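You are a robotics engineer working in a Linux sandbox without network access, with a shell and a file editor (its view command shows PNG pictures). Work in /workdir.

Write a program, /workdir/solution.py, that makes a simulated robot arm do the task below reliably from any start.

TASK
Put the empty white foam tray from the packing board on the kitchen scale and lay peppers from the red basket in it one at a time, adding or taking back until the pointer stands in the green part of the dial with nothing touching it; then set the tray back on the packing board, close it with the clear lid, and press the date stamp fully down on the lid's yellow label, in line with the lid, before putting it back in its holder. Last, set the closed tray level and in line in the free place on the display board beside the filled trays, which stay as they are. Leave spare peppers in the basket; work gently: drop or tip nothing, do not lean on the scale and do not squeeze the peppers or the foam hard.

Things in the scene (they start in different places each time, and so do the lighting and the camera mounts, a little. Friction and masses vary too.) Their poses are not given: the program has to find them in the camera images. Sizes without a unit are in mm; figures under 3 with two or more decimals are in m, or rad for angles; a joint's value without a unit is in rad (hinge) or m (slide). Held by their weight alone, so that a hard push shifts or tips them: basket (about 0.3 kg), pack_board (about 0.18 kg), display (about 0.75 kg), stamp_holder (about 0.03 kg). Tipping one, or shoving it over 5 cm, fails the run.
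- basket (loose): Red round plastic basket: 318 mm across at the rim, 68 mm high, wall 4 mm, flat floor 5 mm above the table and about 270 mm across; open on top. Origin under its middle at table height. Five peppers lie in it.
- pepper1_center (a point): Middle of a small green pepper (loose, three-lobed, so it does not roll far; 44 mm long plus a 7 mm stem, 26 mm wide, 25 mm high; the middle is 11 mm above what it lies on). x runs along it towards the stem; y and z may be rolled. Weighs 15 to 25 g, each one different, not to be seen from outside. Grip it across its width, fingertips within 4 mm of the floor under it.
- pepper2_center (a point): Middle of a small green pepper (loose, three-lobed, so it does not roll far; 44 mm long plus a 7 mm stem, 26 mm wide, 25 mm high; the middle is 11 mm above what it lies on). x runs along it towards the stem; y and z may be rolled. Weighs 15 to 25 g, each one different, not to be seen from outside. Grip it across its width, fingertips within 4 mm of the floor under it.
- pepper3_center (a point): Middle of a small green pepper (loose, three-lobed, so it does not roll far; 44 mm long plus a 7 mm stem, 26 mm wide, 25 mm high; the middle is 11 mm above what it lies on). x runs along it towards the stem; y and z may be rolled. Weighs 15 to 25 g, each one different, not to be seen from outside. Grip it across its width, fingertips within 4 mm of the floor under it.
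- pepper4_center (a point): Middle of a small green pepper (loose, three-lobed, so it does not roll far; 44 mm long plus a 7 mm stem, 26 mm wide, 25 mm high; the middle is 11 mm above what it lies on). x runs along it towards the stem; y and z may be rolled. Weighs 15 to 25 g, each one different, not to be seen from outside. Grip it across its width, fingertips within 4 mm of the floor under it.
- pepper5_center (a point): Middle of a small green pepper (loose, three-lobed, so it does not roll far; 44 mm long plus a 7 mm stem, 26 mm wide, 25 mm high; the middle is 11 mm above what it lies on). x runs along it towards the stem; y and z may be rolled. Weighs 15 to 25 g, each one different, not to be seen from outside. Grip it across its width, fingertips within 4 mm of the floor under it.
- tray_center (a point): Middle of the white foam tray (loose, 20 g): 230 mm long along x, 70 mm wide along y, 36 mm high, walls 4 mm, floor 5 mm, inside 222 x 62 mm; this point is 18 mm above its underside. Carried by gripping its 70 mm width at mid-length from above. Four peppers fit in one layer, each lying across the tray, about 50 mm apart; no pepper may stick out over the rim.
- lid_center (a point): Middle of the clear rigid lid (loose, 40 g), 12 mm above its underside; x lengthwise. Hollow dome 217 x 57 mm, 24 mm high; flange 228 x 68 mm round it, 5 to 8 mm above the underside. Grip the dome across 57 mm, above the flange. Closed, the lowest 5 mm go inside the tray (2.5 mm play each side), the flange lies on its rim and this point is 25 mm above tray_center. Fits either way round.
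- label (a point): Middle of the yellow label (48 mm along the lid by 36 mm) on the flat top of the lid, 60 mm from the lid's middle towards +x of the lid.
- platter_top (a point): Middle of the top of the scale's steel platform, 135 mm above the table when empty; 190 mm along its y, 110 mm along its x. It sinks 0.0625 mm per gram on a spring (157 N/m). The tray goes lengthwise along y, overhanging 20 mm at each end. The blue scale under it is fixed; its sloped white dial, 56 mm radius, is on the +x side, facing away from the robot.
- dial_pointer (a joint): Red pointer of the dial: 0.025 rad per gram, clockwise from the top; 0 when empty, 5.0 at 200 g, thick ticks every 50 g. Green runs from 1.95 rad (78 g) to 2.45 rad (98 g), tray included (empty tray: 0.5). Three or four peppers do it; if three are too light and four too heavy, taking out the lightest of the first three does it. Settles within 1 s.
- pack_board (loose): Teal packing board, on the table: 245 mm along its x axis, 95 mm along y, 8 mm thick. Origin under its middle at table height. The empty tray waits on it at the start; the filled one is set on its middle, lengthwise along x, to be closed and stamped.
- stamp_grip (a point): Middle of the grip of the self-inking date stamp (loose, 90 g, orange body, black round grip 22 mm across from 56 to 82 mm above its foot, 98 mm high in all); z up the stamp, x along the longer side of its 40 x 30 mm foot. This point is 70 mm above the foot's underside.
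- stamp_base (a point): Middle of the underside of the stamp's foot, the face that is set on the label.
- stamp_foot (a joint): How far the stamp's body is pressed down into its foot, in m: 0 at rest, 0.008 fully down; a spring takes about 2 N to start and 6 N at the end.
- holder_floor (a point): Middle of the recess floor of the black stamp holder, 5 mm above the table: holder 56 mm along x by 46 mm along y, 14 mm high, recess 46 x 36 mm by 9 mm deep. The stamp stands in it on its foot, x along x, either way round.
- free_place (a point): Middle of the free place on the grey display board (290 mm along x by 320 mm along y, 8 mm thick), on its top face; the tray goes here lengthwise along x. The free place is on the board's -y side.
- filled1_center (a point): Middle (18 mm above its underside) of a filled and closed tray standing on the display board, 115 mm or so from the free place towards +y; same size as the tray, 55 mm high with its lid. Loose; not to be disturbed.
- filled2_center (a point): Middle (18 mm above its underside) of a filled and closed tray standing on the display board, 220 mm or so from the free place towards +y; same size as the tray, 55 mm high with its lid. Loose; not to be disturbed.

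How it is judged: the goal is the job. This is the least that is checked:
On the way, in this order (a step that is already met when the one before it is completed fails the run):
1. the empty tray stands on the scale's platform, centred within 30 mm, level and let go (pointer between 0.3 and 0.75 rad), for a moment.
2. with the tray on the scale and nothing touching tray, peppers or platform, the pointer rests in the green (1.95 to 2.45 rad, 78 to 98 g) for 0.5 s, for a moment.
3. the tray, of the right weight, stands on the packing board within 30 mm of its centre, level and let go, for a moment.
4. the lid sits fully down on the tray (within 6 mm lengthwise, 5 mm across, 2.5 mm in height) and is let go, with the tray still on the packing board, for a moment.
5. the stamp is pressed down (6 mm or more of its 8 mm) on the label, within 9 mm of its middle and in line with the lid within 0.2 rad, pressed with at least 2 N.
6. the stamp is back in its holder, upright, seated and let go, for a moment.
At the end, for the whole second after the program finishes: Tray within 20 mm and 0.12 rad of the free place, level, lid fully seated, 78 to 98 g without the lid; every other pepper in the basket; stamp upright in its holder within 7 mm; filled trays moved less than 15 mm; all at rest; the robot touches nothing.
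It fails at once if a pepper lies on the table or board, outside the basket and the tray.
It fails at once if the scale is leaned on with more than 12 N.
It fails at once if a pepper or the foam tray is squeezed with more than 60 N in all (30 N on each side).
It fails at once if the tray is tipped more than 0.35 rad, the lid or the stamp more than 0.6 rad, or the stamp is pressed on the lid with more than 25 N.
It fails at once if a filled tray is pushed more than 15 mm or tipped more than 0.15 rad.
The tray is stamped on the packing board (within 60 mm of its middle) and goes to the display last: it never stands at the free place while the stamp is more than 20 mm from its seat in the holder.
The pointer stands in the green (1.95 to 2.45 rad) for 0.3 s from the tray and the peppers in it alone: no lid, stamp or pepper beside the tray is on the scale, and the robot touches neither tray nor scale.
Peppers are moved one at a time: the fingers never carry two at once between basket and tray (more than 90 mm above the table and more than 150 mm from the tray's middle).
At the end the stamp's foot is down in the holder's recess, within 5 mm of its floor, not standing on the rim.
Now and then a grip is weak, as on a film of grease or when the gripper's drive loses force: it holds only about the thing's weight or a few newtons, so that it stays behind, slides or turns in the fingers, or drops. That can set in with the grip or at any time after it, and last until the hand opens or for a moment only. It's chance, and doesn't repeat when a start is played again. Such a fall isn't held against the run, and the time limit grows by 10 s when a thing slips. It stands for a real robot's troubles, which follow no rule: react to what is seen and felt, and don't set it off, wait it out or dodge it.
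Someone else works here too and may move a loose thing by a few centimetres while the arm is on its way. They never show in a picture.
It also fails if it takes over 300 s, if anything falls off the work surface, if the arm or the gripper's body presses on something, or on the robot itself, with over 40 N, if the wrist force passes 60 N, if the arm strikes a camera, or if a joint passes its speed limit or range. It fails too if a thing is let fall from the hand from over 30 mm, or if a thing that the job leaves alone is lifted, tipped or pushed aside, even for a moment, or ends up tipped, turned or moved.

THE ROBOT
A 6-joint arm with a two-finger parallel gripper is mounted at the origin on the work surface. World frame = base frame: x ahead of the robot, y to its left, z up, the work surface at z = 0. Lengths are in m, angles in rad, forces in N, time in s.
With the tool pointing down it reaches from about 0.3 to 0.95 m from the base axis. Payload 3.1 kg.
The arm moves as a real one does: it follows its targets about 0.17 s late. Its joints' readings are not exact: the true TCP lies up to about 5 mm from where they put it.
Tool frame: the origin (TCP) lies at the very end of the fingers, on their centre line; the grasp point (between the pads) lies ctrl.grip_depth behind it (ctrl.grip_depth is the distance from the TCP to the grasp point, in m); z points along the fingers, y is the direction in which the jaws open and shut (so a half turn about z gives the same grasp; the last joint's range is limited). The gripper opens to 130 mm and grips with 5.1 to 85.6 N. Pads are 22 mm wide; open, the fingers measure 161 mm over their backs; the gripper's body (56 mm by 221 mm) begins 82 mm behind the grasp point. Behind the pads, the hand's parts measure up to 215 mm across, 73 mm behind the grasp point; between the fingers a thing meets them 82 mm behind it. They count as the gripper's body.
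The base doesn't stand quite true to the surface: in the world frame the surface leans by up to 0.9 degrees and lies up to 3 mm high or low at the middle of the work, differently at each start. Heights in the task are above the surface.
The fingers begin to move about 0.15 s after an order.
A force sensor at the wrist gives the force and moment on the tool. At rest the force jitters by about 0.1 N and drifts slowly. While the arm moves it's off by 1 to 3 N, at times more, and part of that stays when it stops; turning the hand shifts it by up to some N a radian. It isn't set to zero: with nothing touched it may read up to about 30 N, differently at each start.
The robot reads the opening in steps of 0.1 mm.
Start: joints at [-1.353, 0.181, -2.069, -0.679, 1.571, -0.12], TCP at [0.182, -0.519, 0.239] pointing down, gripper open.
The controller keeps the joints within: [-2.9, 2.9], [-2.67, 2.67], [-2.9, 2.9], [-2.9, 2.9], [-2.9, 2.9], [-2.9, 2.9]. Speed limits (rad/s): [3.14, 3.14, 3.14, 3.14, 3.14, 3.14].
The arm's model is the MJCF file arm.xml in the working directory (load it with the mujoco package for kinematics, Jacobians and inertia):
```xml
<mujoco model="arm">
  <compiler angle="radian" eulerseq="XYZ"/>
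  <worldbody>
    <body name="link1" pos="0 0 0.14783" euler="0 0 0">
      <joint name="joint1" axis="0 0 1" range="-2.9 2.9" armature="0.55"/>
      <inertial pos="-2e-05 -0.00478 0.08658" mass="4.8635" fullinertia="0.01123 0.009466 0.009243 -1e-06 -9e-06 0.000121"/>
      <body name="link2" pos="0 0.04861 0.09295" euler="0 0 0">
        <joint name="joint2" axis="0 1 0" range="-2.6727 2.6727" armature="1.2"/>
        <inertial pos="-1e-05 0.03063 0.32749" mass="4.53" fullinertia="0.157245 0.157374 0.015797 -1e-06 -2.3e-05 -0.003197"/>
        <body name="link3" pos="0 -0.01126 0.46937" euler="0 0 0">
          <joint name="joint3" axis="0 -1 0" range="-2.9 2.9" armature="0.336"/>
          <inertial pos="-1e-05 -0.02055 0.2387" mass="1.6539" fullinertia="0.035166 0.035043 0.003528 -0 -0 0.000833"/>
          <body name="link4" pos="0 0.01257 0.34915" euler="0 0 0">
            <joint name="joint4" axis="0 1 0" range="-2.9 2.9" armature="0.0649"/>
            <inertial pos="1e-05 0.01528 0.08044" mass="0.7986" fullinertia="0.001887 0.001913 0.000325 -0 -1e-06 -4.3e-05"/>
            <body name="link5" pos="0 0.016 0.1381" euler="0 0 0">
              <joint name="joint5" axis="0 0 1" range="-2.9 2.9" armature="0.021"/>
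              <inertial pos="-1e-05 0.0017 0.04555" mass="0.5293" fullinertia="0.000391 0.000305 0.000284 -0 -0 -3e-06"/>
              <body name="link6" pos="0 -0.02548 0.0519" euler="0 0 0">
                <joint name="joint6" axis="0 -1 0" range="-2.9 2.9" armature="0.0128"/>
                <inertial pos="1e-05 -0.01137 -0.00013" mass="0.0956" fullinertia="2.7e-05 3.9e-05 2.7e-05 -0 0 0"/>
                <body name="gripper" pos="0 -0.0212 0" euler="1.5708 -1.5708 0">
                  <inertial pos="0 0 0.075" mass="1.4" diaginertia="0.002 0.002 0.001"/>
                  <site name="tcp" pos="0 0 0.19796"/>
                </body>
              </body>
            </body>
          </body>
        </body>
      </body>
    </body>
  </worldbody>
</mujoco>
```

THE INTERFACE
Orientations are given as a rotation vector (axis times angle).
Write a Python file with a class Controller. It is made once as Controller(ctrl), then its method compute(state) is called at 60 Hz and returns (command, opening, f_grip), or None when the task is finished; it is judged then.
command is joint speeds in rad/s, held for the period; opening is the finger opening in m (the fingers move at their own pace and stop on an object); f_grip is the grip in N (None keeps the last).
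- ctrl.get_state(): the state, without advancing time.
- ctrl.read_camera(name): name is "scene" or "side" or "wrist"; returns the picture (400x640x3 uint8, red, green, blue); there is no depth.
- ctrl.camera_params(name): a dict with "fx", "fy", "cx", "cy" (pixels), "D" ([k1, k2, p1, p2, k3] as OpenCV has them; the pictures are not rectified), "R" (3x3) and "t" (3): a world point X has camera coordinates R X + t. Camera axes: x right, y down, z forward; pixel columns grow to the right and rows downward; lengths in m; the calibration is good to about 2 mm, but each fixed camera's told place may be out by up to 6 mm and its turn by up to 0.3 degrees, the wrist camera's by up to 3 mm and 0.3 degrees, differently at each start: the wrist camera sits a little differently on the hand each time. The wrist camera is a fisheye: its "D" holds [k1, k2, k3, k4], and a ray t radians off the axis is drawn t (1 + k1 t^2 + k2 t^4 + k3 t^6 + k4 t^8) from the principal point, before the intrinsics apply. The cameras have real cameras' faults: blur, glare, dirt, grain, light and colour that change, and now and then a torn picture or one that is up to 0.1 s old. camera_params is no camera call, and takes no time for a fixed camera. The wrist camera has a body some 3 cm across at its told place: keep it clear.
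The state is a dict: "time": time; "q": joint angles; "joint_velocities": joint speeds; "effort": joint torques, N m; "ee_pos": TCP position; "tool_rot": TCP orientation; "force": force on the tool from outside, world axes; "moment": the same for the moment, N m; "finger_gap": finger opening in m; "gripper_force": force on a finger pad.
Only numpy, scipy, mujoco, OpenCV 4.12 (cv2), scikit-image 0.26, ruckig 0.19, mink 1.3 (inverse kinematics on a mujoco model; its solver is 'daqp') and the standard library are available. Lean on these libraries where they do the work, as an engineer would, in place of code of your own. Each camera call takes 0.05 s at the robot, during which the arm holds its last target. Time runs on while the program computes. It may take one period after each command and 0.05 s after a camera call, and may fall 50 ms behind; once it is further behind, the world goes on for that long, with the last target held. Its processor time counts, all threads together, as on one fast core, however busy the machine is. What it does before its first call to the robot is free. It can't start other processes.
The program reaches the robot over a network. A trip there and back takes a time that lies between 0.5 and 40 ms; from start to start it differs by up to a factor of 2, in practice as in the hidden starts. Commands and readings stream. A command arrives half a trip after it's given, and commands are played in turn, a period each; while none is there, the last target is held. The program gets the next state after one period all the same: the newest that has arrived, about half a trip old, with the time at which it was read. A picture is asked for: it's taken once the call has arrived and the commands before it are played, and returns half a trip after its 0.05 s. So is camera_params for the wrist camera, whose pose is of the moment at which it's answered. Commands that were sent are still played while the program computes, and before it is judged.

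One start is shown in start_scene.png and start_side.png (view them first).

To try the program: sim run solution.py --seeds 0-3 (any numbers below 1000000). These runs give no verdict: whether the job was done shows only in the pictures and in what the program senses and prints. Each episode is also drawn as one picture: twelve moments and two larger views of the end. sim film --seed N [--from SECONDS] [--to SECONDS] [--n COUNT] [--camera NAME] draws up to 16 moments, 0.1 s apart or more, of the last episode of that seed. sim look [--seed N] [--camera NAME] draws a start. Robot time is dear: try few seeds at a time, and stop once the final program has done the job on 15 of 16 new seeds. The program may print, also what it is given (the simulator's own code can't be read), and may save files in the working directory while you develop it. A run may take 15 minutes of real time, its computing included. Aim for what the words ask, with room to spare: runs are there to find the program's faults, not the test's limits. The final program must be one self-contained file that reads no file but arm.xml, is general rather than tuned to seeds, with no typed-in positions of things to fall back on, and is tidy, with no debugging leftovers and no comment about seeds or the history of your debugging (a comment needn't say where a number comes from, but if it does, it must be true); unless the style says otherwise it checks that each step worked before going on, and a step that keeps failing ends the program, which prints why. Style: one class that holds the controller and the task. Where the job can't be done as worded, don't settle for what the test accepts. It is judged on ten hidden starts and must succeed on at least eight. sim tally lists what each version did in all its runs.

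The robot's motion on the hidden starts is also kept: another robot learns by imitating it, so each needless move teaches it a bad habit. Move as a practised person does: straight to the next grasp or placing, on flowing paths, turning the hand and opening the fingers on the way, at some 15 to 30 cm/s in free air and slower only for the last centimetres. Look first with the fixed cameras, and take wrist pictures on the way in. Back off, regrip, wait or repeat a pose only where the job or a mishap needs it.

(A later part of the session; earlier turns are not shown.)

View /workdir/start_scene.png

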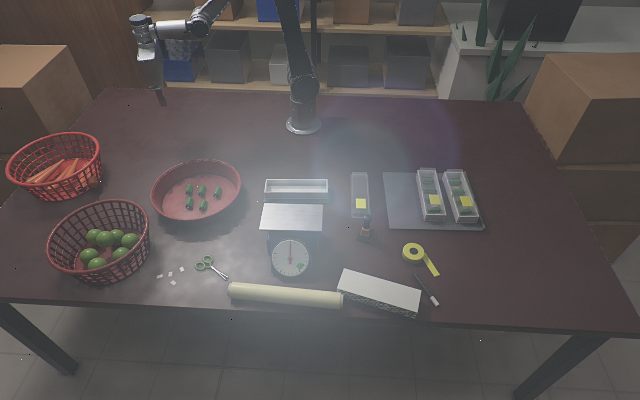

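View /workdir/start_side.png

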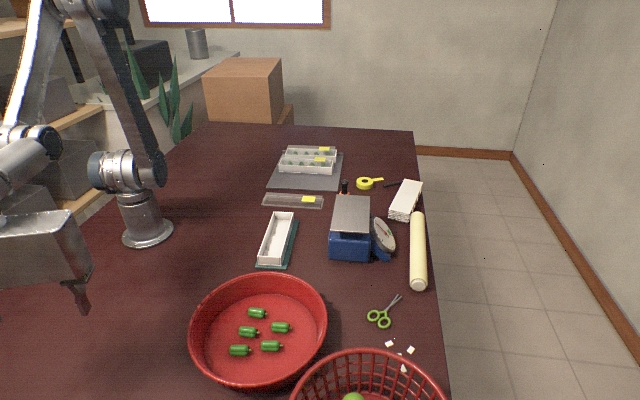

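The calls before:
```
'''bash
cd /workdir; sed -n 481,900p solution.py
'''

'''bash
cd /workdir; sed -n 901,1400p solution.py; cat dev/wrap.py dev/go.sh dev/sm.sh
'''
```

```text
        if shaft.sum() < 100:
            return None
        heading += np.polyfit(along[shaft], across[shaft], 1, w=np.sqrt(red[shaft]))[0]
    return ((heading - dial_distortion(face, centre, heading) + 0.5) % (2 * np.pi) - 0.5) / RAD_PER_GRAM


def dial_distortion(face, centre, heading):
    """By how much a direction on the dial appears turned, judging by where its ticks appear."""
    ticks, offsets = np.arange(21) * TICK_STEP, np.linspace(-0.11, 0.11, 45)
    angles = np.add.outer(ticks, offsets)
    spokes = np.stack([-np.cos(angles), np.sin(angles), np.zeros_like(angles)], axis=-1)
    light = np.mean([sample(face.image, project(face, centre[:3] + radius * spokes))[..., 1]
                     for radius in np.linspace(0.048, 0.051, 5)], axis=0)
    ink = np.median(light, axis=1, keepdims=True) - light
    contrast = ink.max(axis=1)
    ink = np.clip(ink - contrast[:, None] / 2, 1e-6, None)
    errors, trust = ink @ offsets / ink.sum(axis=1), np.clip(contrast / 20, 0, 1)
    # A turn, a squeeze and a shift; the shift moves the ticks but turns no line.
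    terms = np.c_[np.ones(21), np.sin(2 * ticks), np.cos(2 * ticks), np.sin(ticks), np.cos(ticks)]
    amounts = least_squares(lambda k: np.r_[(terms @ k - errors) * trust, 0.3 * k], np.zeros(5),
                            loss='soft_l1', f_scale=0.006).x
    return amounts[:3] @ [1, np.sin(2 * heading), np.cos(2 * heading)]


def stroke(distance, speed, end_speed=0.0):
    """The share of a jerk-limited straight move that is done after each period."""
    if distance < 1e-4:
        return np.ones(1)
    wish = ruckig.InputParameter(1)
    wish.current_position, wish.target_position = [0.0], [distance]
    wish.target_velocity = [end_speed if distance > 0.002 else 0.0]
    wish.max_velocity, wish.max_acceleration, wish.max_jerk = [speed], [0.8], [5.0]
    path = ruckig.Trajectory(1)
    ruckig.Ruckig(1).calculate(wish, path)
    times = np.linspace(0, path.duration, int(np.ceil(path.duration / DT)) + 1)[1:]
    return np.array([path.at_time(t)[0][0] for t in times]) / distance


def sideways_length(change):
    return max(np.hypot(change[0], change[1]), TURN_RADIUS * abs(change[3]))


def overlay(start, strokes):
    """The path made by strokes that overlap; each is (first period, shares, change of pose)."""
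    periods = np.arange(max(first + len(shares) for first, shares, _ in strokes))
    return start + sum(np.outer(np.interp(periods - first, np.arange(len(shares)), shares, 0), change)
                       for first, shares, change in strokes)


def skirt(corners, z):
    """Points round a box at the height z."""
    (length, width), (x, y) = np.ptp(corners[:, :2], axis=0), corners[:, :2].mean(axis=0)
    count = int(length / 0.025) + 1, int(width / 0.025) + 1
    return np.vstack([rectangle(length, width, z, ANY, x, y, count)[:, :3],
                      np.c_[corners[::2, :2], np.full(4, z)]])


class Controller:
    def __init__(self, ctrl):
        cv2.setNumThreads(1)
        self.ctrl = ctrl
        self.model = mujoco.MjModel.from_xml_path('arm.xml')
        self.data = mujoco.MjData(self.model)
        self.state = ctrl.get_state()
        self.lenses = {name: make_lens(ctrl.camera_params(name)) for name in ('scene', 'side', 'wrist')}
        wrist, (axes, origin) = self.lenses['wrist'], self.hand_frame(self.state)
        wrist.R, wrist.t = wrist.R @ axes, wrist.R @ origin + wrist.t     # from now on, on the hand

        self.aim = self.tcp(0.0)
        self.velocity = pose()
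        self.q_aim, self.q_sent, self.q_due = (np.array(self.state['q']) for _ in range(3))
        self.q_trim = np.zeros(6)
        self.history = deque([(self.state['time'], self.q_aim)], maxlen=30)
        self.forces = deque(maxlen=24)
        self.opening, self.grip_force = self.state['finger_gap'], TRAY_GRIP.force
        self.in_contact = False
        self.held = None
        self.lost = None

        self.scale = self.basket = self.board = self.display = None
        self.tray = self.lid = self.stamp = self.holder = None
        self.floor_felt = self.camera_centred = False
        self.rim_hits = 0
        self.table_spots = []
        self.display_views = []
        self.spare = []
        self.packed = []
        self.taken_back = []
        self.grams = None
        self.steps = deque([('finding the things', self.survey),
                            ('putting the tray on the scale', self.tray_to_scale),
                            ('weighing out the peppers', self.fill_tray),
                            ('putting the tray on the packing board', self.tray_to_board),
                            ('closing the tray', self.close_tray),
                            ('stamping the label', self.press_stamp),
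                            ('putting the stamp back', self.return_stamp),
                            ('putting the tray on display', self.tray_to_display)])
        self.task = self.run()

    def compute(self, state):
        self.state = state
        self.forces.append(state['force'][2])
        before = self.aim.copy()
        try:
            next(self.task)
        except StopIteration:
            return None
        self.velocity = (self.aim - before) / DT
        return self.joint_speeds(), self.opening, self.grip_force

    # ---------------------------------------------------------------- the job

    def run(self):
        """Do the steps in turn. A step that meets a mishap starts over from how things then are."""
        failures = Counter()
        while self.steps:
            name, step = self.steps[0]
            try:
                yield from step()
                self.steps.popleft()
            except RuntimeError as mishap:
                print(f"{self.state['time']:.1f} s, {name}: {mishap}")
                yield from self.brake()
                failures[name] += 1
                if failures[name] == TRIES:
                    print(f'Stopped: {name} failed {TRIES} times.')
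                    return
        print(f'Done: {self.grams:.1f} g with {len(self.packed)} peppers, closed, stamped and on display.')

    def survey(self):
        """Find everything roughly with the fixed cameras."""
        yield
        views = self.fixed_views(3)
        half_turn = np.arange(-np.pi / 2, np.pi / 2, 0.08)

        def find(name, model, z, yaws, least, cell=0.006, allowed=None, across=(-0.65, 0.65)):
            centre, reach = pose(0.55, np.mean(across), z), (0.27, np.ptp(across) / 2)
            rough, score = search(views, model, centre, reach, yaws, cell, allowed)
            if score < least:
                raise RuntimeError(f'the {name} is not to be seen')
            return rough if model is STAMP_FROM_AFAR else fit(views, model, rough)[0]

        def away_from(thing, distance):
            return lambda x, y: np.hypot(x - thing[0], y - thing[1]) > distance

        self.scale = find('scale', SCALE, 0.0, half_turn, 0.7)
        for view in views:
            hide(view, to_world(self.scale, SCALE_BODY))
        self.basket = find('basket', BASKET, 0.0, [0.0], 0.9)
        self.display = find('display board', DISPLAY, 0.0, half_turn / 2, 0.55)
        self.tray = facing(find('tray', TRAY_ON_BOARD, BOARD_TOP, half_turn, 0.65,
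                                allowed=away_from(self.display, 0.2)), self.aim[3])
        self.board = self.tray - UP * BOARD_TOP
        between = sorted((self.scale[1] + 0.11, self.display[1] - 0.17))
        self.lid = find('lid', LID, 0.0, np.arange(-np.pi, np.pi, 0.08), 0.4, 0.005, across=between)
        self.stamp = find('stamp', STAMP_FROM_AFAR, HOLDER_FLOOR, [0.0], 0.8, 0.004,
                          away_from(compose(self.lid, LABEL_ON_LID), 0.06), between)
        self.spare = max((self.peppers_in_basket(view) for view in views[::-1]), key=len)

    def tray_to_scale(self):
        if not self.held:
            rough = self.tray
            yield from self.look_at_tray()
            if not self.camera_centred:
                self.level_table(rough[2] - BOARD_TOP, self.tray[2] - BOARD_TOP)
            yield from self.grasp(self.tray, TRAY_GRIP)
            if not self.camera_centred:
                self.centre_camera()
        top = pose(z=PLATTER_TOP - 20 * SINK_PER_GRAM, yaw=np.pi / 2)
        place = facing(compose(self.scale, top), self.aim[3])
        yield from self.travel(self.hand_for(place) + UP * 0.03)
        self.note_tray_slide(self.picture('wrist'))
        yield from self.lower(self.hand_for(place) - UP * 0.002)
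        self.tray = yield from self.release()
        self.tray[2] = place[2]

    def fill_tray(self):
        """Add or take back one pepper at a time until the pointer stands in the green."""
        for _ in range(12):
            if self.lost is not None and not self.held:
                yield from self.recover_pepper()
            if self.held and self.held.grip is PEPPER_END_GRIP:
                yield from self.lay_in_basket()
            if not self.held and len(self.packed) >= 3:
                yield from self.weigh()
                excess = self.grams - GREEN_GRAMS
                astride = [p for p in self.packed if abs(p.place[1]) > 0.014]
                surplus = min(self.packed, key=lambda p: abs(excess - p.grams))
                no_better = excess > 0 and abs(excess - surplus.grams) > excess
                doubt = READING_DOUBT / (1 + len(self.taken_back) + no_better)
                if astride:
                    yield from self.pick_from_tray(astride[0])
                elif abs(excess) < GREEN_SPREAD - doubt:
                    return
                elif excess > 0:
                    yield from self.pick_from_tray(surplus)
                    self.taken_back.append((yield from self.lay_in_basket()))
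                    continue
            if not self.held:
                yield from self.pick_from_basket()
            yield from self.lay_in_tray()
        raise RuntimeError('no choice of peppers brought the pointer into the green')

    def tray_to_board(self):
        if not self.held:
            view = yield from self.look_at_tray()
            hide(view, to_world(self.scale, SCALE_BODY))
            hide(view, to_world(self.tray, TRAY_BODY))
            board = locate([view], BOARD, self.board, height_doubt=0.001)
            if board.pinned and board.share > 0.5:
                self.board = board.pose
            yield from self.grasp(self.tray, TRAY_GRIP)
        place = facing(self.board + UP * BOARD_TOP, self.aim[3])
        firm = yield from self.set_down(place)
        self.tray = yield from self.release()
        if not firm or abs(self.tray[2] - place[2]) > 0.003:
            self.tray[2] = place[2]
            yield from self.look_at_tray()
        if apart(self.tray, place) > 0.02:
            raise RuntimeError('the tray stands off the middle of the board')

    def close_tray(self):
        if not self.held:
            if self.lost is not None:
                self.lid = yield from self.find_again(LID, 2 * np.pi, [self.tray[2] + TRAY_HEIGHT])
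            self.lid, view = yield from self.look_at('lid', locate_lid, self.lid, pose(0.01, 0, 0.11), LID_GRIP)
            self.display_views.append(view)
            if not self.table_spots:
                self.table_spots = [self.board, self.lid]
            yield from self.grasp(self.lid, LID_GRIP)
        self.tray = facing(self.tray, (self.tray[3] + self.aim[3]) / 2)
        view = yield from self.look_at_tray(pose(0.0, 0.0, 0.19))
        label = locate([view.bare], LABEL, compose(view.tcp, self.held.offset), 0.02, 0.1)
        if label.pinned and label.share > 0.7:
            seen = relative(view.tcp, label.pose)
            self.held.offset[:2] = (compose(seen, LABEL_ON_LID) - LABEL_ON_LID)[:2]
            if seen[2] < self.held.offset[2] - 0.003:
                self.held.offset[2] = seen[2]
        yield from self.set_down(self.tray + UP * LID_SEAT, slow=0.010, force=3.5)
        self.lid = yield from self.release()
        view = yield from self.look_at_tray()
        if not self.lid_sits(view, self.lid[2] < self.tray[2] + LID_SEAT + 0.004):
            raise RuntimeError('the lid is not down in the tray')

    def lid_sits(self, view, felt_down):
        """Whether the label lies within the lid's play in the tray; under glare, what was felt."""
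        label = locate([view], LABEL, self.tray + UP * LID_SEAT, height_doubt=0.0005)
        if not label.pinned or label.share < 0.55:
            return felt_down
        misfit = relative(self.tray, compose(label.pose, LABEL_ON_LID)) - LABEL_ON_LID
        sits = np.abs(misfit[:2]).max() < (0.003 if felt_down else 0.002)
        self.lid = label.pose if sits else label.pose + UP * 0.003
        return sits

    def press_stamp(self):
        def locate_label(view, guess):
            return locate([view], LABEL, guess, height_doubt=0.0005)

        if not self.held:
            yield from self.pick_stamp()
        lid, _ = yield from self.look_at('label', locate_label, self.lid, pose(0.02, 0.0, 0.125),
                                         least=0.7, known=True)
        if apart(lid, self.lid) > 0.005:
            self.tray = lid - UP * LID_SEAT
        self.lid = lid
        label = compose(lid, LABEL_ON_LID)
        if not (yield from self.set_down(label, force=8.5, beyond=0.016)):
            self.stamp = np.r_[(yield from self.release())[:2], label[2:]]
            raise RuntimeError('the fingers slid down the stamp')
        if compose(self.tcp(), self.held.offset)[2] > label[2] + 0.002:
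            raise RuntimeError('the stamp stopped before it was fully down')
        self.aim[2] -= 0.0006
        yield from self.pause(0.2)

    def return_stamp(self):
        if not self.held:
            yield from self.pick_stamp()
        yield from self.travel(compose(self.hand_for(self.holder), pose(-0.035, 0.0, 0.045)))
        holder = locate([(yield from self.glance())], HOLDER, self.holder, height_doubt=0.0005, cell=0.00125)
        seen = holder.pinned and holder.share > 0.65
        if seen and apart(holder.pose, self.holder) > 0.008:
            self.holder = holder.pose
        firm = yield from self.set_down(self.holder, slow=0.012)
        if compose(self.tcp(), self.held.offset)[2] > self.holder[2] + 0.007:
            self.rim_hits += 1
            nudge = pose(0.004 * (0, 1, -1)[(self.rim_hits - 1) % 3])
            self.holder = compose(holder.pose if seen else self.holder, nudge)
            raise RuntimeError("the stamp came down on the holder's rim")
        self.stamp = np.r_[(yield from self.release())[:2], self.holder[2:]]
        if not firm:
            yield from self.look_at_stamp()
            if apart(self.stamp, self.holder) > 0.005:
                raise RuntimeError('the stamp does not stand in its holder')

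    def tray_to_display(self):
        if not self.held:
            fell = self.lost is not None
            view = yield from self.look_at_tray()
            if fell and not self.lid_sits(view, True):
                self.steps.appendleft(('closing the tray again', self.close_tray))
                raise RuntimeError('the lid came loose in the fall')
            if self.display_views:
                self.refine_display(self.display_views)
                self.display_views = []
            yield from self.grasp(self.tray, TRAY_GRIP)
        display = locate(self.fixed_views(1), DISPLAY, self.display, turn=0.1)
        if display.share > 0.6 and apart(display.pose, self.display) > 0.018:
            self.display[[0, 1, 3]] = display.pose[[0, 1, 3]]
        place = compose(self.display, FREE_PLACE)
        yield from self.set_down(place, slow=0.006)
        self.tray = yield from self.release()
        self.tray[2] = place[2]
        self.lid = self.tray + UP * LID_SEAT
        view = yield from self.look_at_tray()
        hide(view, to_world(self.tray, TRAY_BODY))
        self.refine_display([view])
        misfit = relative(compose(self.display, FREE_PLACE), self.tray)
        if np.hypot(*misfit[:2]) > 0.012 or abs(misfit[3]) > 0.07:
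            raise RuntimeError('the tray stands out of line')

    # ---------------------------------------------------------------- peppers and the scale

    def peppers_in_basket(self, view):
        peppers = find_peppers(view, self.basket + UP * BASKET_FLOOR, 0.16)
        return [p for p in peppers if apart(p.pose, self.basket) < 0.14]

    def choose_pepper(self, near):
        def cost(pepper):
            tried = any(apart(pepper.pose, place) < 0.02 for place in self.taken_back)
            return apart(pepper.pose, near) + 0.1 * pepper.crowding + tried
        return min(self.spare, key=cost)

    def pick_from_basket(self):
        def locate_pepper(view, guess):
            basket = locate([view], BASKET, self.basket, turn=0.0)
            if basket.pinned and basket.share > 0.75:
                self.basket[:2] = basket.pose[:2]
            seen = self.peppers_in_basket(view)
            if not seen:
                return Match(guess, 0.0, False)
            out_of_sight = [p for p in self.spare if not self.in_sight(view, p.pose)
                            and all(apart(p.pose, other.pose) > 0.025 for other in seen)]
            self.spare = seen
            pepper = self.choose_pepper(guess)
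            self.spare = seen + out_of_sight
            found, score = outline_pepper(view, pepper, guess[3] / 2)
            return Match(found, score / 1.4, self.in_sight(view, found) or apart(found, guess) > 0.03)

        guess = self.choose_pepper(self.scale).pose if self.spare else self.basket + UP * BASKET_FLOOR
        pepper, _ = yield from self.look_at('next pepper', locate_pepper, facing(guess, self.scale[3]),
                                            pose(-0.015, 0.0, 0.1), PEPPER_GRIP)
        floor = yield from self.grasp(pepper, PEPPER_GRIP, feel=not self.floor_felt)
        self.basket[2], self.floor_felt = floor - BASKET_FLOOR, True
        self.spare = [p for p in self.spare if apart(p.pose, pepper) > 0.015]

    def look_into_tray(self, along):
        """From above a place in the tray, see the tray, the peppers in it and the dial."""
        yield from self.travel(facing(compose(self.tray, pose(along, 0.0, 0.065, np.pi / 2)), self.scale[3]))
        view = yield from self.glance()
        tray = locate([view], TRAY, self.tray, turn=0.2)
        if tray.pinned and tray.share > 0.78:
            self.tray = tray.pose
        return view

    def note_weight(self, view):
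        """Read the dial and put the change down to the pepper that was laid in last."""
        grams = read_dial(view, self.scale) or read_dial(self.picture('scene', 3), self.scale)
        if grams is None:
            raise RuntimeError('the dial cannot be read')
        if self.packed and self.packed[-1].before is not None:
            self.packed[-1].grams = grams - self.packed[-1].before
        self.grams = grams
        if self.packed and self.packed[-1].grams < 7:
            self.lost = compose(self.tray, self.packed.pop().place)
            raise RuntimeError('the last pepper is not in the tray')

    def weigh(self):
        """Wait just above the tray until two readings in a row agree."""
        view = yield from self.look_into_tray(np.clip(relative(self.tray, self.aim)[0], -0.05, 0.05))
        self.note_weight(view)
        for _ in range(8):
            last = self.grams
            yield from self.pause(0.25)
            view = self.picture('wrist')
            self.note_weight(view)
            if abs(self.grams - last) < 0.4:
                self.note_packed(view)
                return
        raise RuntimeError('the pointer does not come to rest')

    def note_packed(self, view):
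        """Update where the packed peppers lie; returns those in the tray that are not on record."""
        unknown = []
        for pepper in find_peppers(view, self.tray + UP * TRAY_FLOOR, 0.14):
            place = relative(self.tray, pepper.pose)
            if abs(place[0]) > 0.125 or abs(place[1]) > 0.055:
                continue
            known = [p for p in self.packed if abs(p.place[0] - place[0]) < 0.018]
            if not known:
                unknown.append(place)
            elif self.in_sight(view, pepper.pose, 0.024):
                known[0].place = place
        return unknown

    def free_place_in_tray(self):
        def room(along):
            return min([0.044] + [abs(along - p.place[0]) for p in self.packed])
        return max((*PEPPER_PLACES, *np.linspace(-0.073, 0.073, 74)), key=room)

    def lay_in_tray(self):
        along = self.free_place_in_tray()
        view = yield from self.look_into_tray(along)
        self.note_weight(view)
        if not self.packed and not 12 < self.grams < 30:
            raise RuntimeError(f'the empty tray weighs {self.grams:.0f} g')
        place = pose(along, 0.0, TRAY_FLOOR, np.pi / 2)
        yield from self.lower(self.hand_for(facing(compose(self.tray, place), self.aim[3])))
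        yield from self.release(0.008)
        self.packed.append(SimpleNamespace(place=place, before=self.grams, grams=20.0))
        self.tray[2] -= 20 * SINK_PER_GRAM
```

```text

    def pick_from_tray(self, packed):
        guess = facing(compose(self.tray, packed.place), self.scale[3])
        pepper, _ = yield from self.look_at('pepper in the tray', self.nearest_pepper, guess,
                                            pose(-0.005, 0.0, 0.06), PEPPER_GRIP)
        yield from self.grasp(pepper, PEPPER_GRIP._replace(opening=0.035))
        self.packed = [p for p in self.packed if p is not packed]
        self.grams -= packed.grams
        for other in self.packed:
            other.before = None

    def nearest_pepper(self, view, guess):
        peppers = find_peppers(view, guess, 0.07)
        if not peppers:
            return Match(guess, 0.0, False)
        found, score = outline_pepper(view, min(peppers, key=lambda p: apart(p.pose, guess)), guess[3])
        return Match(found, score / 1.3, True)

    def lay_in_basket(self):
        def free_place():
            places = [pose(*point, self.aim[3])
                      for point in to_world(self.basket, circle(0.07, BASKET_FLOOR, ANY)[:, :3])]
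            return max(places, key=lambda place: 10 * min(
                [0.07] + [apart(place, p.pose) for p in self.spare]) - apart(place, self.aim))

        yield from self.travel(free_place() + UP * 0.1)
        view = yield from self.glance()
        self.spare = self.peppers_in_basket(view) + [p for p in self.spare if not self.in_sight(view, p.pose)]
        yield from self.set_down(free_place(), force=2.0)
        return (yield from self.release())

    def recover_pepper(self):
        """See where a pepper fell. One that is neither in the basket nor in the tray is picked up."""
        fell, self.lost = self.lost, None
        if apart(fell, self.basket) < 0.11 and fell[2] < self.basket[2] + 0.07:
            self.spare.append(SimpleNamespace(
                pose=pose(*fell[:2], self.basket[2] + BASKET_FLOOR, fell[3]), crowding=0.0))
            return
        yield from self.travel(pose(fell[0] - 0.01, fell[1], self.tray[2] + 0.15, self.scale[3]), 0.1)
        view = yield from self.glance()
        unknown = self.note_packed(view)
        if unknown:
            self.packed.append(SimpleNamespace(place=unknown[0], before=self.grams, grams=20.0))
            return
        self.spare = self.peppers_in_basket(view) or self.spare
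        for body in (to_world(self.scale, box(0.23, 0.195, 0.06, PLATTER_TOP, x=0.06)),
                     to_world(self.tray, TRAY_BODY), to_world(self.basket, BASKET.edges[:, :3])):
            hide(view, body)
        strays = [p for p in find_peppers(view, np.r_[fell[:2], self.board[2], 0.0], 0.28)
                  if p.area < 1750e-6 and outline_pepper(view, p, 0.0)[1] > 0.8]
        if strays:
            guess = facing(min(strays, key=lambda p: apart(p.pose, fell)).pose, self.aim[3])
            self.lost = guess
            if (np.abs(relative(self.board, guess)[:2]) < [0.1225, 0.0475]).all():
                guess[2] += BOARD_TOP
            pepper, _ = yield from self.look_at('fallen pepper', self.nearest_pepper, guess,
                                                pose(-0.015, 0.0, 0.12), PEPPER_GRIP)
            if self.room_beside_scale(pepper, PEPPER_GRIP) is not None:
                yield from self.grasp(pepper, PEPPER_GRIP, feel=True)
            else:
                by_its_ends = facing(compose(pepper, pose(yaw=np.pi / 2)), self.tray[3])
                yield from self.travel(np.r_[pepper[:2], self.aim[2], by_its_ends[3]])
                yield from self.grasp(by_its_ends, PEPPER_END_GRIP, feel=True)
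            self.lost = None

    # ---------------------------------------------------------------- finding things on the way in

    def look_at(self, name, finder, guess, stand_off, grip=None, least=0.5, known=False):
        """Come to a stand-off from where a thing should be and measure it with the wrist camera.

        A match needs the least share. A known thing has been placed or measured before, and
        keeps that pose if glare hides it.
        """
        viewpoints = [pose(), pose(), pose(0.03, 0.0, 0.06), pose(0.0, 0.02, 0.12)]
        misses = 0
        for _ in range(len(viewpoints) + 2):
            goal = compose(guess, stand_off + viewpoints[misses])
            goal[2] = max(goal[2], *self.safe_heights([goal]))
            yield from self.travel(goal, grip and grip.opening)
            view = yield from self.glance()
            found, share, pinned = finder(view, guess)
            shift = apart(found, guess)
            if pinned and share > least:
                if shift < 0.03:
                    return found, view
                guess, misses, known = found, 0, False
            elif known and misses and share < least:
                return guess, view
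            else:
                misses += 1
                if misses == len(viewpoints):
                    break
        raise RuntimeError(f'the {name} is not to be seen')

    def look_at_tray(self, stand_off=pose(0.012, 0.0, 0.125)):
        known = self.camera_centred and self.lost is None
        if self.lost is not None:
            self.tray = yield from self.find_again(TRAY_FROM_AFAR, np.pi, [self.scale[2] + PLATTER_TOP])
        self.tray, view = yield from self.look_at(
            'tray', lambda view, guess: locate([view], TRAY, guess), self.tray, stand_off,
            None if self.held else TRAY_GRIP, 0.78 if known else 0.65, known)
        return view

    def look_at_stamp(self):
        self.stamp, view = yield from self.look_at('stamp', locate_stamp, self.stamp,
                                                   pose(-0.015, 0.0, 0.135), STAMP_GRIP)
        self.display_views.append(view)

    def pick_stamp(self):
        if self.lost is not None:
            self.stamp = yield from self.find_again(KNOB, 0.1, [self.lid[2] + LID_HEIGHT])
        elif self.holder is None:
            self.stamp[2] = self.table_at(self.stamp) + HOLDER_FLOOR
        yield from self.look_at_stamp()
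        yield from self.grasp(self.stamp, STAMP_GRIP)
        if self.holder is None:
            self.holder = compose(self.tcp(), self.held.offset)

    def find_again(self, model, turn, levels):
        """Look for a thing that slipped from the fingers, on the table and on the given levels."""
        fell, self.lost = self.lost, None
        yield from self.travel(np.r_[fell[:2], max(fell[2] + 0.1, 0.2), self.aim[3]], 0.1)
        views = [(yield from self.glance())]
        for body in FILLED_BODIES:
            hide(views[0], to_world(self.display, body))
        yaws = np.arange(-turn / 2, turn / 2, 0.06)
        return max((search(views, model, np.r_[fell[:2], z, fell[3]], 0.11, yaws, 0.003)
                    for z in (self.table_at(fell) + 0.005, *levels)), key=lambda match: match[1])[0]

    def refine_display(self, views):
        """Fit the display board's edges in wrist pictures that were taken beside it."""
        for view in views:
            for body in FILLED_BODIES:
                hide(view, to_world(self.display, body))
        self.display[2] = self.table_at(self.display)
        display, share, support = fit(views, DISPLAY_TOP, self.display, 0.0005, (14, 5, 2))
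        if share > 0.6 and support.max() >= 6:
            correction = relative(self.display, display) * np.r_[support >= 3, 0, 1]
            self.display = compose(self.display, correction)

    def note_tray_slide(self, view):
        """See from the width of its rim whether the tray has slid down in the fingers."""
        expected = compose(view.tcp, self.held.offset)
        tray, share, _ = fit([view.bare], TRAY_IN_HAND, expected - UP * 0.006, 0.02, (8, 4, 2))
        if share > 0.7 and expected[2] - tray[2] > 0.004:
            self.held.offset[2] -= expected[2] - tray[2]

    def level_table(self, rough, seen):
        """Carry the table's height, as the wrist camera saw it at the board, over to the rest."""
        self.board[2] = seen
        for thing in (self.scale, self.basket, self.display, self.lid):
            thing[2] = seen + 0.5 * np.clip(thing[2] - rough, -0.005, 0.005)

    def table_at(self, place):
        """The table's height where it was measured nearest to a place."""
        return min(self.table_spots or [self.board], key=lambda spot: apart(spot, place))[2]

    def centre_camera(self):
        """The gripped tray lies on the fingers' centre line, which shows how the camera is mounted."""
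        view = self.picture('wrist')
        tray, share, _ = fit([view.bare], TRAY, compose(view.tcp, self.held.offset), spans=(14, 4, 2))
        if share > 0.6:
            error = relative(view.tcp, tray)
            wrist = self.lenses['wrist']
            wrist.t = wrist.t + wrist.R @ [0.0, np.clip(error[1], -0.005, 0.005), 0.0]
            wrist.R = wrist.R @ Rotation.from_euler('z', np.clip(error[3], -0.008, 0.008)).as_matrix()
        self.camera_centred = True

    # ---------------------------------------------------------------- pictures

    @staticmethod
    def hand_frame(state):
        """Axes and origin of the TCP's pose frame, which has z up."""
        axes = Rotation.from_rotvec(state['tool_rot']).as_matrix() * [1, -1, -1]
        return axes, np.asarray(state['ee_pos'])

    def tcp(self, near=None):
        axes, origin = self.hand_frame(self.state)
        near = self.aim[3] if near is None else near
        yaw = np.arctan2(axes[1, 0], axes[0, 0])
        return np.r_[origin, near + (yaw - near + np.pi) % (2 * np.pi) - np.pi]

    def picture(self, name, count=1):
        """A rectified picture with the hand and its load masked; .bare leaves the load in sight."""
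        lens = self.lenses[name]
        raw = np.sort([self.ctrl.read_camera(name) for _ in range(count)], axis=0)[count // 2] \
            if count > 1 else self.ctrl.read_camera(name)
        axes, origin = self.hand_frame(self.state)
        R, t = lens.R, lens.t
        if name == 'wrist':
            R, t = R @ axes.T, t - R @ axes.T @ origin
        bare = SimpleNamespace(image=np.float32(cv2.remap(raw, *lens.maps, cv2.INTER_LINEAR)),
                               free=lens.free.copy(), K=lens.K, R=R, t=t, tcp=self.tcp())
        for part in hand_parts(self.state['finger_gap']):
            hide(bare, part @ axes.T + origin)
        view = SimpleNamespace(**{**vars(bare), 'free': bare.free.copy(), 'bare': bare})
        for part in self.held.grip.blind_spots if self.held else ():
            hide(view, to_world(self.held.offset, part) @ axes.T + origin)
        return view

    def fixed_views(self, count):
        return [self.picture(name, count) for name in ('scene', 'side')]

    def glance(self):
        """A wrist picture, as soon as the arm has all but caught up with its target."""
        while np.abs(self.q_aim - self.q_due).max() > 0.0012:
            yield from self.pause(DT)
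        self.q_trim += 0.7 * (self.q_due - self.state['q'])
        return self.picture('wrist')

    @staticmethod
    def in_sight(view, place, radius=0.012):
        points = to_world(place, circle(radius, 0.012, ANY, 8)[:, :3])
        return sample(view.free, project(view, points)[None]).min() == 255

    # ---------------------------------------------------------------- grasping and placing

    def grasp(self, thing, grip, feel=False):
        """Come down round a thing and grip it. Returns the height of what it lay on.

        With feel, the fingertips find that height by touch.
        """
        thing = thing.copy()
        shift = self.room_beside_scale(thing, grip)
        if shift is None:
            raise RuntimeError(f'the {grip.name} lies too close to the scale for the hand')
        goal = compose(thing, pose(0.0, shift, grip.height))
        self.opening = min(grip.opening + 2 * abs(shift), WIDEST)
        if not (yield from self.lower(goal + UP * 0.005 * feel, CREEP * feel)):
            raise RuntimeError(f'the fingers met something on the way down to the {grip.name}')
        if feel:
            if (yield from self.creep(2.0, goal[2] - 0.015)):
                thing[2] = self.tcp()[2]
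            yield from self.play(overlay(self.aim, [
                (0, stroke(0.002, CREEP * 2), UP * (thing[2] + grip.height + 0.001 - self.aim[2]))]))
        self.opening, self.grip_force = 0.0, grip.force
        gaps = deque(maxlen=5)
        for period in range(120):
            yield
            gaps.append(self.state['finger_gap'])
            self.in_contact = period > 12
            if period > 18 and np.ptp(gaps) < 0.0002:
                break
        if abs(gaps[-1] - grip.width) > 0.007:
            self.opening = max(grip.opening, gaps[-1] + 0.01)
            yield from self.pause(0.4)
            raise RuntimeError(f'the fingers closed to {1000 * gaps[-1]:.0f} mm on the {grip.name}')
        offset = relative(self.tcp(), thing) * [1, 0, 1, 0]
        self.held = SimpleNamespace(grip=grip, offset=offset, gap=gaps[-1], first=thing, last=thing)
        return thing[2]

    def room_beside_scale(self, thing, grip):
        """The least sideways shift of the open hand that keeps its body off the scale, if any."""
        if thing[2] + grip.height + 0.08 > self.scale[2] + PLATTER_TOP:
            return 0.0
        overhang = 0.02 * (grip.name == 'pepper')
        most = int(((WIDEST - grip.width) / 2 - 0.003) / 0.002)
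        for shift in sorted(np.arange(-most, most + 1) * 0.002, key=abs):
            hand = relative(self.scale, compose(thing, pose(0.0, shift)))
            gaps = np.abs(to_world(hand, skirt(HAND_BODY, 0.0))[:, :2]) - [0.055, 0.095 + overhang]
            if gaps.max(axis=1).min() > 0.009:
                return shift
        return None

    def hand_for(self, place):
        """The pose of the hand that has its load at a place."""
        return compose(place, invert(self.held.offset))

    def set_down(self, place, slow=0.005, force=2.5, beyond=0.012):
        """Bring the load to a place, creeping the last part; returns whether it was felt to bear."""
        goal = self.hand_for(place) + UP * slow
        if apart(goal, self.aim) > 0.08:
            yield from self.travel(goal, drop=0.03)
        else:
            yield from self.lower(goal, CREEP)
        return (yield from self.creep(force, place[2] - self.held.offset[2] - beyond))

    def release(self, room=0.016):
        """Let go of the load; returns where it stands."""
        yield from self.pause(0.1)
        held, self.held = self.held, None
        self.opening, self.in_contact = held.gap + room, True
        for _ in range(60):
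            yield
            if self.state['finger_gap'] > held.gap + 0.004:
                break
        return compose(self.tcp(), held.offset)

    # ---------------------------------------------------------------- motion

    def safe_heights(self, path):
        """For each pose of a path, the least TCP height that clears the things on the table."""
        load = self.held.grip.name if self.held else None
        tops = [to_world(self.scale, skirt(SCALE_BODY, PLATTER_TOP)),
                to_world(self.basket, BASKET.edges[:, :3]),
                *(to_world(self.display, skirt(body, 0.065)) for body in FILLED_BODIES)]
        for grip, thing in ((TRAY_GRIP, self.tray), (LID_GRIP, self.lid), (STAMP_GRIP, self.stamp)):
            if load != grip.name and (load, grip.name) != ('tray', 'lid'):
                tops.append(to_world(thing, skirt(grip.body, grip.body[:, 2].max())))
        tops = np.vstack(tops)
        lows = [skirt(HAND_BODY, 0.084), skirt(box(0.022, self.state['finger_gap'] + 0.03, 0, 0), 0.0)]
        if self.held:
            lows.append(to_world(self.held.offset, skirt(self.held.grip.body, 0.0)))
        lows = np.vstack(lows)
        needed = tops[:, 2] + CLEARANCE - lows[:, 2:]
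        return np.array([needed[cdist(to_world(p, lows)[:, :2], tops[:, :2]) < CLEARANCE + 0.005]
                         .max(initial=0.0) for p in path])

    def travel(self, goal, opening=None, drop=0.0):
        """Rise, cross and come down in one sweep, each part starting as early as there is room.

        The fingers take the opening once they are clear; the last drop metres are straight down
        and end at creeping speed.
        """
        start = self.aim.copy()
        change = (goal - start) * [1, 1, 0, 1]
        length = sideways_length(change)
        across = stroke(length, CRUISE)
        knots = np.linspace(0, 1, int(length / 0.015) + 2)
        floor = np.interp(across, knots, self.safe_heights(start + np.outer(knots, change)))
        if self.in_contact:
            floor = np.maximum(floor, (start[2] + 0.03) * (across * length < 0.04))
        floor = np.maximum(floor, (goal[2] + drop) * ((1 - across) * length < 0.04) * (drop > 0))
        floor = np.minimum(floor, start[2] + 12 * across * length)
        floor = np.minimum(floor, goal[2] + 12 * (1 - across) * length)
        top = max(start[2], goal[2], floor.max())
        up = stroke(top - start[2], CLIMB)
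        down = stroke(top - goal[2], *((APPROACH, CREEP) if drop else (CLIMB, 0.0)))
        periods = np.arange(len(across))
        risen = np.searchsorted(start[2] + up * (top - start[2]), floor - 0.002)
        first_across = max(0, (risen - periods).max())
        sunk = np.searchsorted(down * (top - goal[2]), top - floor + 0.002)
        first_down = first_across + max((periods - sunk)[sunk < len(down)].max(initial=0),
                                        len(across) - len(down))
        path = overlay(start, [(0, up, UP * (top - start[2])), (first_across, across, change),
                               (max(first_down, len(up) - 10), down, UP * (goal[2] - top))])
        clear = np.argmax(path[:, 2] >= min(start[2] + 0.045, path[:, 2].max())) * self.in_contact
        self.in_contact = False
        yield from self.play(path[:clear])
        self.opening = opening or self.opening
        yield from self.play(path[clear:], goal[2] + drop)

    def lower(self, goal, end_speed=0.0):
        """Line up while coming down to a goal; returns whether the way was free."""
        change = (goal - self.aim) * [1, 1, 0, 1]
        depth = self.aim[2] - goal[2]
        across = stroke(sideways_length(change), APPROACH)
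        down = stroke(abs(depth), APPROACH, end_speed)
        lined_up = np.searchsorted(down * abs(depth), abs(depth) - 0.035)
        path = overlay(self.aim, [(0, across, change), (max(0, len(across) - 7 - lined_up), down, -UP * depth)])
        return (yield from self.play(path, goal[2] + 0.05))

    def creep(self, force, bottom):
        """Sink slowly until the hand is pushed back with a force; returns whether it was."""
        readings = []
        while self.aim[2] > bottom:
            self.aim[2] -= CREEP * DT
            yield from self.pause(DT)
            readings.append(self.forces[-1])
            # The sensor only gives a fair zero once the arm has finished slowing down.
            zero = np.median(readings[10:22]) if len(readings) > 14 else np.median(self.forces) + 2.5
            if min(readings[-2:]) - zero > force:
                self.in_contact = True
                self.aim[2] += CREEP * (ARM_DELAY + ARM_LAG) + 0.0006
                return True
        self.in_contact = True
        return False

    def play(self, path, watch_below=-np.inf):
        """Follow a path. Coming down under watch_below, shrink back from a bump and return False."""
        for self.aim in path:
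            yield from self.pause(DT)
            if self.aim[2] < watch_below and self.velocity[2] < 0 \
                    and self.forces[-1] - np.median(self.forces) > BUMP_FORCE:
                self.aim = np.r_[self.aim[:2], self.tcp()[2] + 0.004, self.aim[3]]
                self.in_contact = True
                yield from self.pause(0.4)
                return False
        return True

    def brake(self):
        velocity = self.velocity
        for share in np.linspace(1, 0, 16):
            self.aim = self.aim + velocity * share * DT
            yield

    def pause(self, seconds):
        """Let time pass, watching that the load stays between the fingers."""
        for _ in range(round(seconds / DT)):
            yield
            if self.held and self.state['finger_gap'] > self.held.gap - 0.001:
                self.held.last = compose(self.tcp(), self.held.offset)
            if self.held and self.state['finger_gap'] < self.held.grip.width - 0.009:
                held, self.held = self.held, None
                stayed_behind = np.linalg.norm((held.last - held.first)[:3]) < 0.035
                self.lost, self.opening = None if stayed_behind else held.last, held.grip.opening
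                if held.grip.name == 'pepper':
                    self.lost = held.last
                raise RuntimeError(f'the {held.grip.name} slipped from the fingers')

    def joint_speeds(self):
        """Speeds that bring the joint targets to the aim, with the arm's steady error trimmed out."""
        now, (then, _) = self.state['time'], self.history[-1]
        times, aims = zip(*self.history)
        delayed = np.array([np.interp(now - ARM_DELAY, times, joint) for joint in np.transpose(aims)])
        speed = (delayed - self.q_due) / ARM_LAG
        self.q_due = delayed + (self.q_due - delayed) * np.exp(-max(now - then, 0) / ARM_LAG)
        if not self.in_contact:
            calm = np.exp(-(np.abs(speed).max() / 0.08) ** 2)
            self.q_trim = np.clip(self.q_trim + 2.0 * DT * calm * (self.q_due - self.state['q']), -0.02, 0.02)

        wanted = Rotation.from_euler('xz', [np.pi, self.aim[3]]).as_matrix()
        jacobian = np.zeros((6, 6))
        for _ in range(2):
            self.data.qpos[:] = self.q_aim
            mujoco.mj_kinematics(self.model, self.data)
            mujoco.mj_comPos(self.model, self.data)
            mujoco.mj_jacSite(self.model, self.data, jacobian[:3], jacobian[3:], 0)
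            turn = Rotation.from_matrix(wanted @ self.data.site_xmat[0].reshape(3, 3).T).as_rotvec()
            self.q_aim = self.q_aim + np.linalg.solve(
                jacobian, np.r_[self.aim[:3] - self.data.site_xpos[0], turn])
        self.q_aim = np.clip(self.q_aim, *(self.model.jnt_range.T * 0.98))
        self.history.append((now, self.q_aim))
        speeds = np.clip((self.q_aim + self.q_trim - self.q_sent) / DT, -2.5, 2.5)
        self.q_sent = self.q_sent + speeds * DT
        return speeds

import pickle as _pk, sys as _sys
np.set_printoptions(precision=4,suppress=True,linewidth=200)
_Base=Controller; _C=[None]; _EV=[]
def _ev(*a):
    _EV.append('%6.2f '%_C[0].state['time']+' '.join(str(x) for x in a))
def _name(m):
    return next((k for k,v in globals().items() if v is m),'?')
_fit=fit
def fit(views,model,start,*a,**k):
    r=_fit(views,model,start,*a,**k); _ev('  fit',_name(model),'pic',len(_C[0]._pics)-1,r[0],'%.2f'%r[1],r[2].round()); _C[0]._pics[-1]['fits'].append((_name(model),r[0].copy(),start.copy())); return r
_rd=read_dial
def read_dial(v,s):
    r=_rd(v,s); _ev('  DIAL',r and '%.2f'%r); _C[0]._pics[-1]['dial']=s.copy(); return r
_se=search
def search(views,model,c,*a,**k):
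    r=_se(views,model,c,*a,**k); _ev('  search',_name(model),c,'->',r[0],'%.2f'%r[1]); return r
class Controller(_Base):
    def __init__(s,c):
        _C[0]=s; s._log=[]; s._pics=[]; _EV.clear(); super().__init__(c)
        s._key=int(abs(s.lenses['scene'].t[0])*1e6)
    def picture(s,name,count=1):
        v=super().picture(name,count)
        s._pics.append(dict(name=name,time=s.state['time'],view=v,fits=[])); return v
    def grasp(s,t,g,**k):
        _ev('GRASP',g.name,t); r=yield from super().grasp(t,g,**k); _ev(' held',s.held.offset,'gap %.4f'%s.held.gap,'F %.1f'%s.state['gripper_force'],'err',(s.tcp()-s.aim)*1e3,'z %.4f'%r); return r
    def release(s,*a):
        _ev('RELEASE',s.held.grip.name,s.held.offset,'err',(s.tcp()-s.aim)*1e3); r=yield from super().release(*a); _ev(' at',r); return r
    def creep(s,*a):
        z=s.aim[2]; r=yield from super().creep(*a); _ev(' creep',a,r,'went %.1f'%((z-s.tcp()[2])*1e3),'err',(s.tcp()-s.aim)*1e3); return r
    def compute(s,st):
        try: r=super().compute(st)
        except Exception:
            import traceback; traceback.print_exc(file=_sys.stdout); r=None
        s._log.append(dict(st,aim=s.aim.copy(),open=s.opening,trim=s.q_trim.copy(),due=s.q_due.copy()))
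        if r is None or len(s._log)%30==0:
            open('data/ev_%d.txt'%s._key,'w').write('\n'.join(_EV))
        if len(s._log)==1: print('KEY',s._key); s._f=open('data/run_%d.pkl'%s._key,'wb'); s._n=s._m=0
        while s._n<len(s._pics) and (r is None or st['time']>s._pics[s._n]['time']+.5):
            p=s._pics[s._n]; v=p.pop('view'); _pk.dump(('pic',dict(p,image=v.image.astype(np.uint8),free=np.packbits(v.free==255),bare=np.packbits(v.bare.free==255),K=v.K,R=v.R,t=v.t,tcp=v.tcp)),s._f); s._n+=1
            if r is not None: break
        if r is None or len(s._log)%20==0: _pk.dump(('log',s._log[s._m:]),s._f); s._m=len(s._log); s._f.flush()
        return r
    def note_weight(s,v):
        super().note_weight(v)
        if XCHECK: _ev('  scene:'); read_dial(s.picture('scene',3),s.scale)
XCHECK=False
_Rec=Controller
_INJ=eval(open('dev/inject.txt').read())
class Controller(_Rec):
    _cnt={}; _t=None
    def grasp(s,t,g,**k):
        r=yield from super().grasp(t,g,**k); n=s._cnt[g.name]=s._cnt.get(g.name,0)+1
        if (g.name,n) in _INJ: s._t=s.state['time']+_INJ[g.name,n][0]; s._dur=_INJ[g.name,n][1]; s._g=s.held.gap+_INJ[g.name,n][2]
        return r
    def compute(s,st):
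        r=super().compute(st)
        if r and s._t and s._t<st['time']<s._t+s._dur and r[1]==0: return r[0],s._g,r[2]
        return r
#!/bin/bash
cd /workdir; cat solution.py dev/wrap.py > dev/rec.py; sim run dev/rec.py --seeds $1 | tee /tmp/out.txt | grep -v KEY | cut -c1-400
awk '/^seed [0-9]+:/{s=$2;sub(":","",s)} /KEY/{print s,$2}' /tmp/out.txt | while read s k; do mv data/run_$k.pkl data/r$s.pkl; mv data/ev_$k.txt data/e$s.txt; done
cat /tmp/out.txt >> data/all_runs.txt
for s in $@; do echo == $s; grep -E " DIAL [0-9N]" ../data/e$s.txt | awk '{printf "%s ",$3}'; echo; grep creep ../data/e$s.txt | sed 's/.*)) //' | awk '{printf "%s%s ",substr($1,1,1),$3}'; echo; grep " held" ../data/e$s.txt | sed 's/.*gap //' | awk '{printf "%.1f/%s ",$1*1000,$3}'; echo;  grep -E "fit (TRAY|LID|LABEL|KNOB|HOLDER|BOARD|DISPLAY_TOP) " ../data/e$s.txt | sed 's/.*fit \([A-Z_]*\) pic \([0-9]*\) \[.*\] \([0-9.]*\) \[.*/\1#\2:\3/' | tr '\n' ' '; echo; done
```

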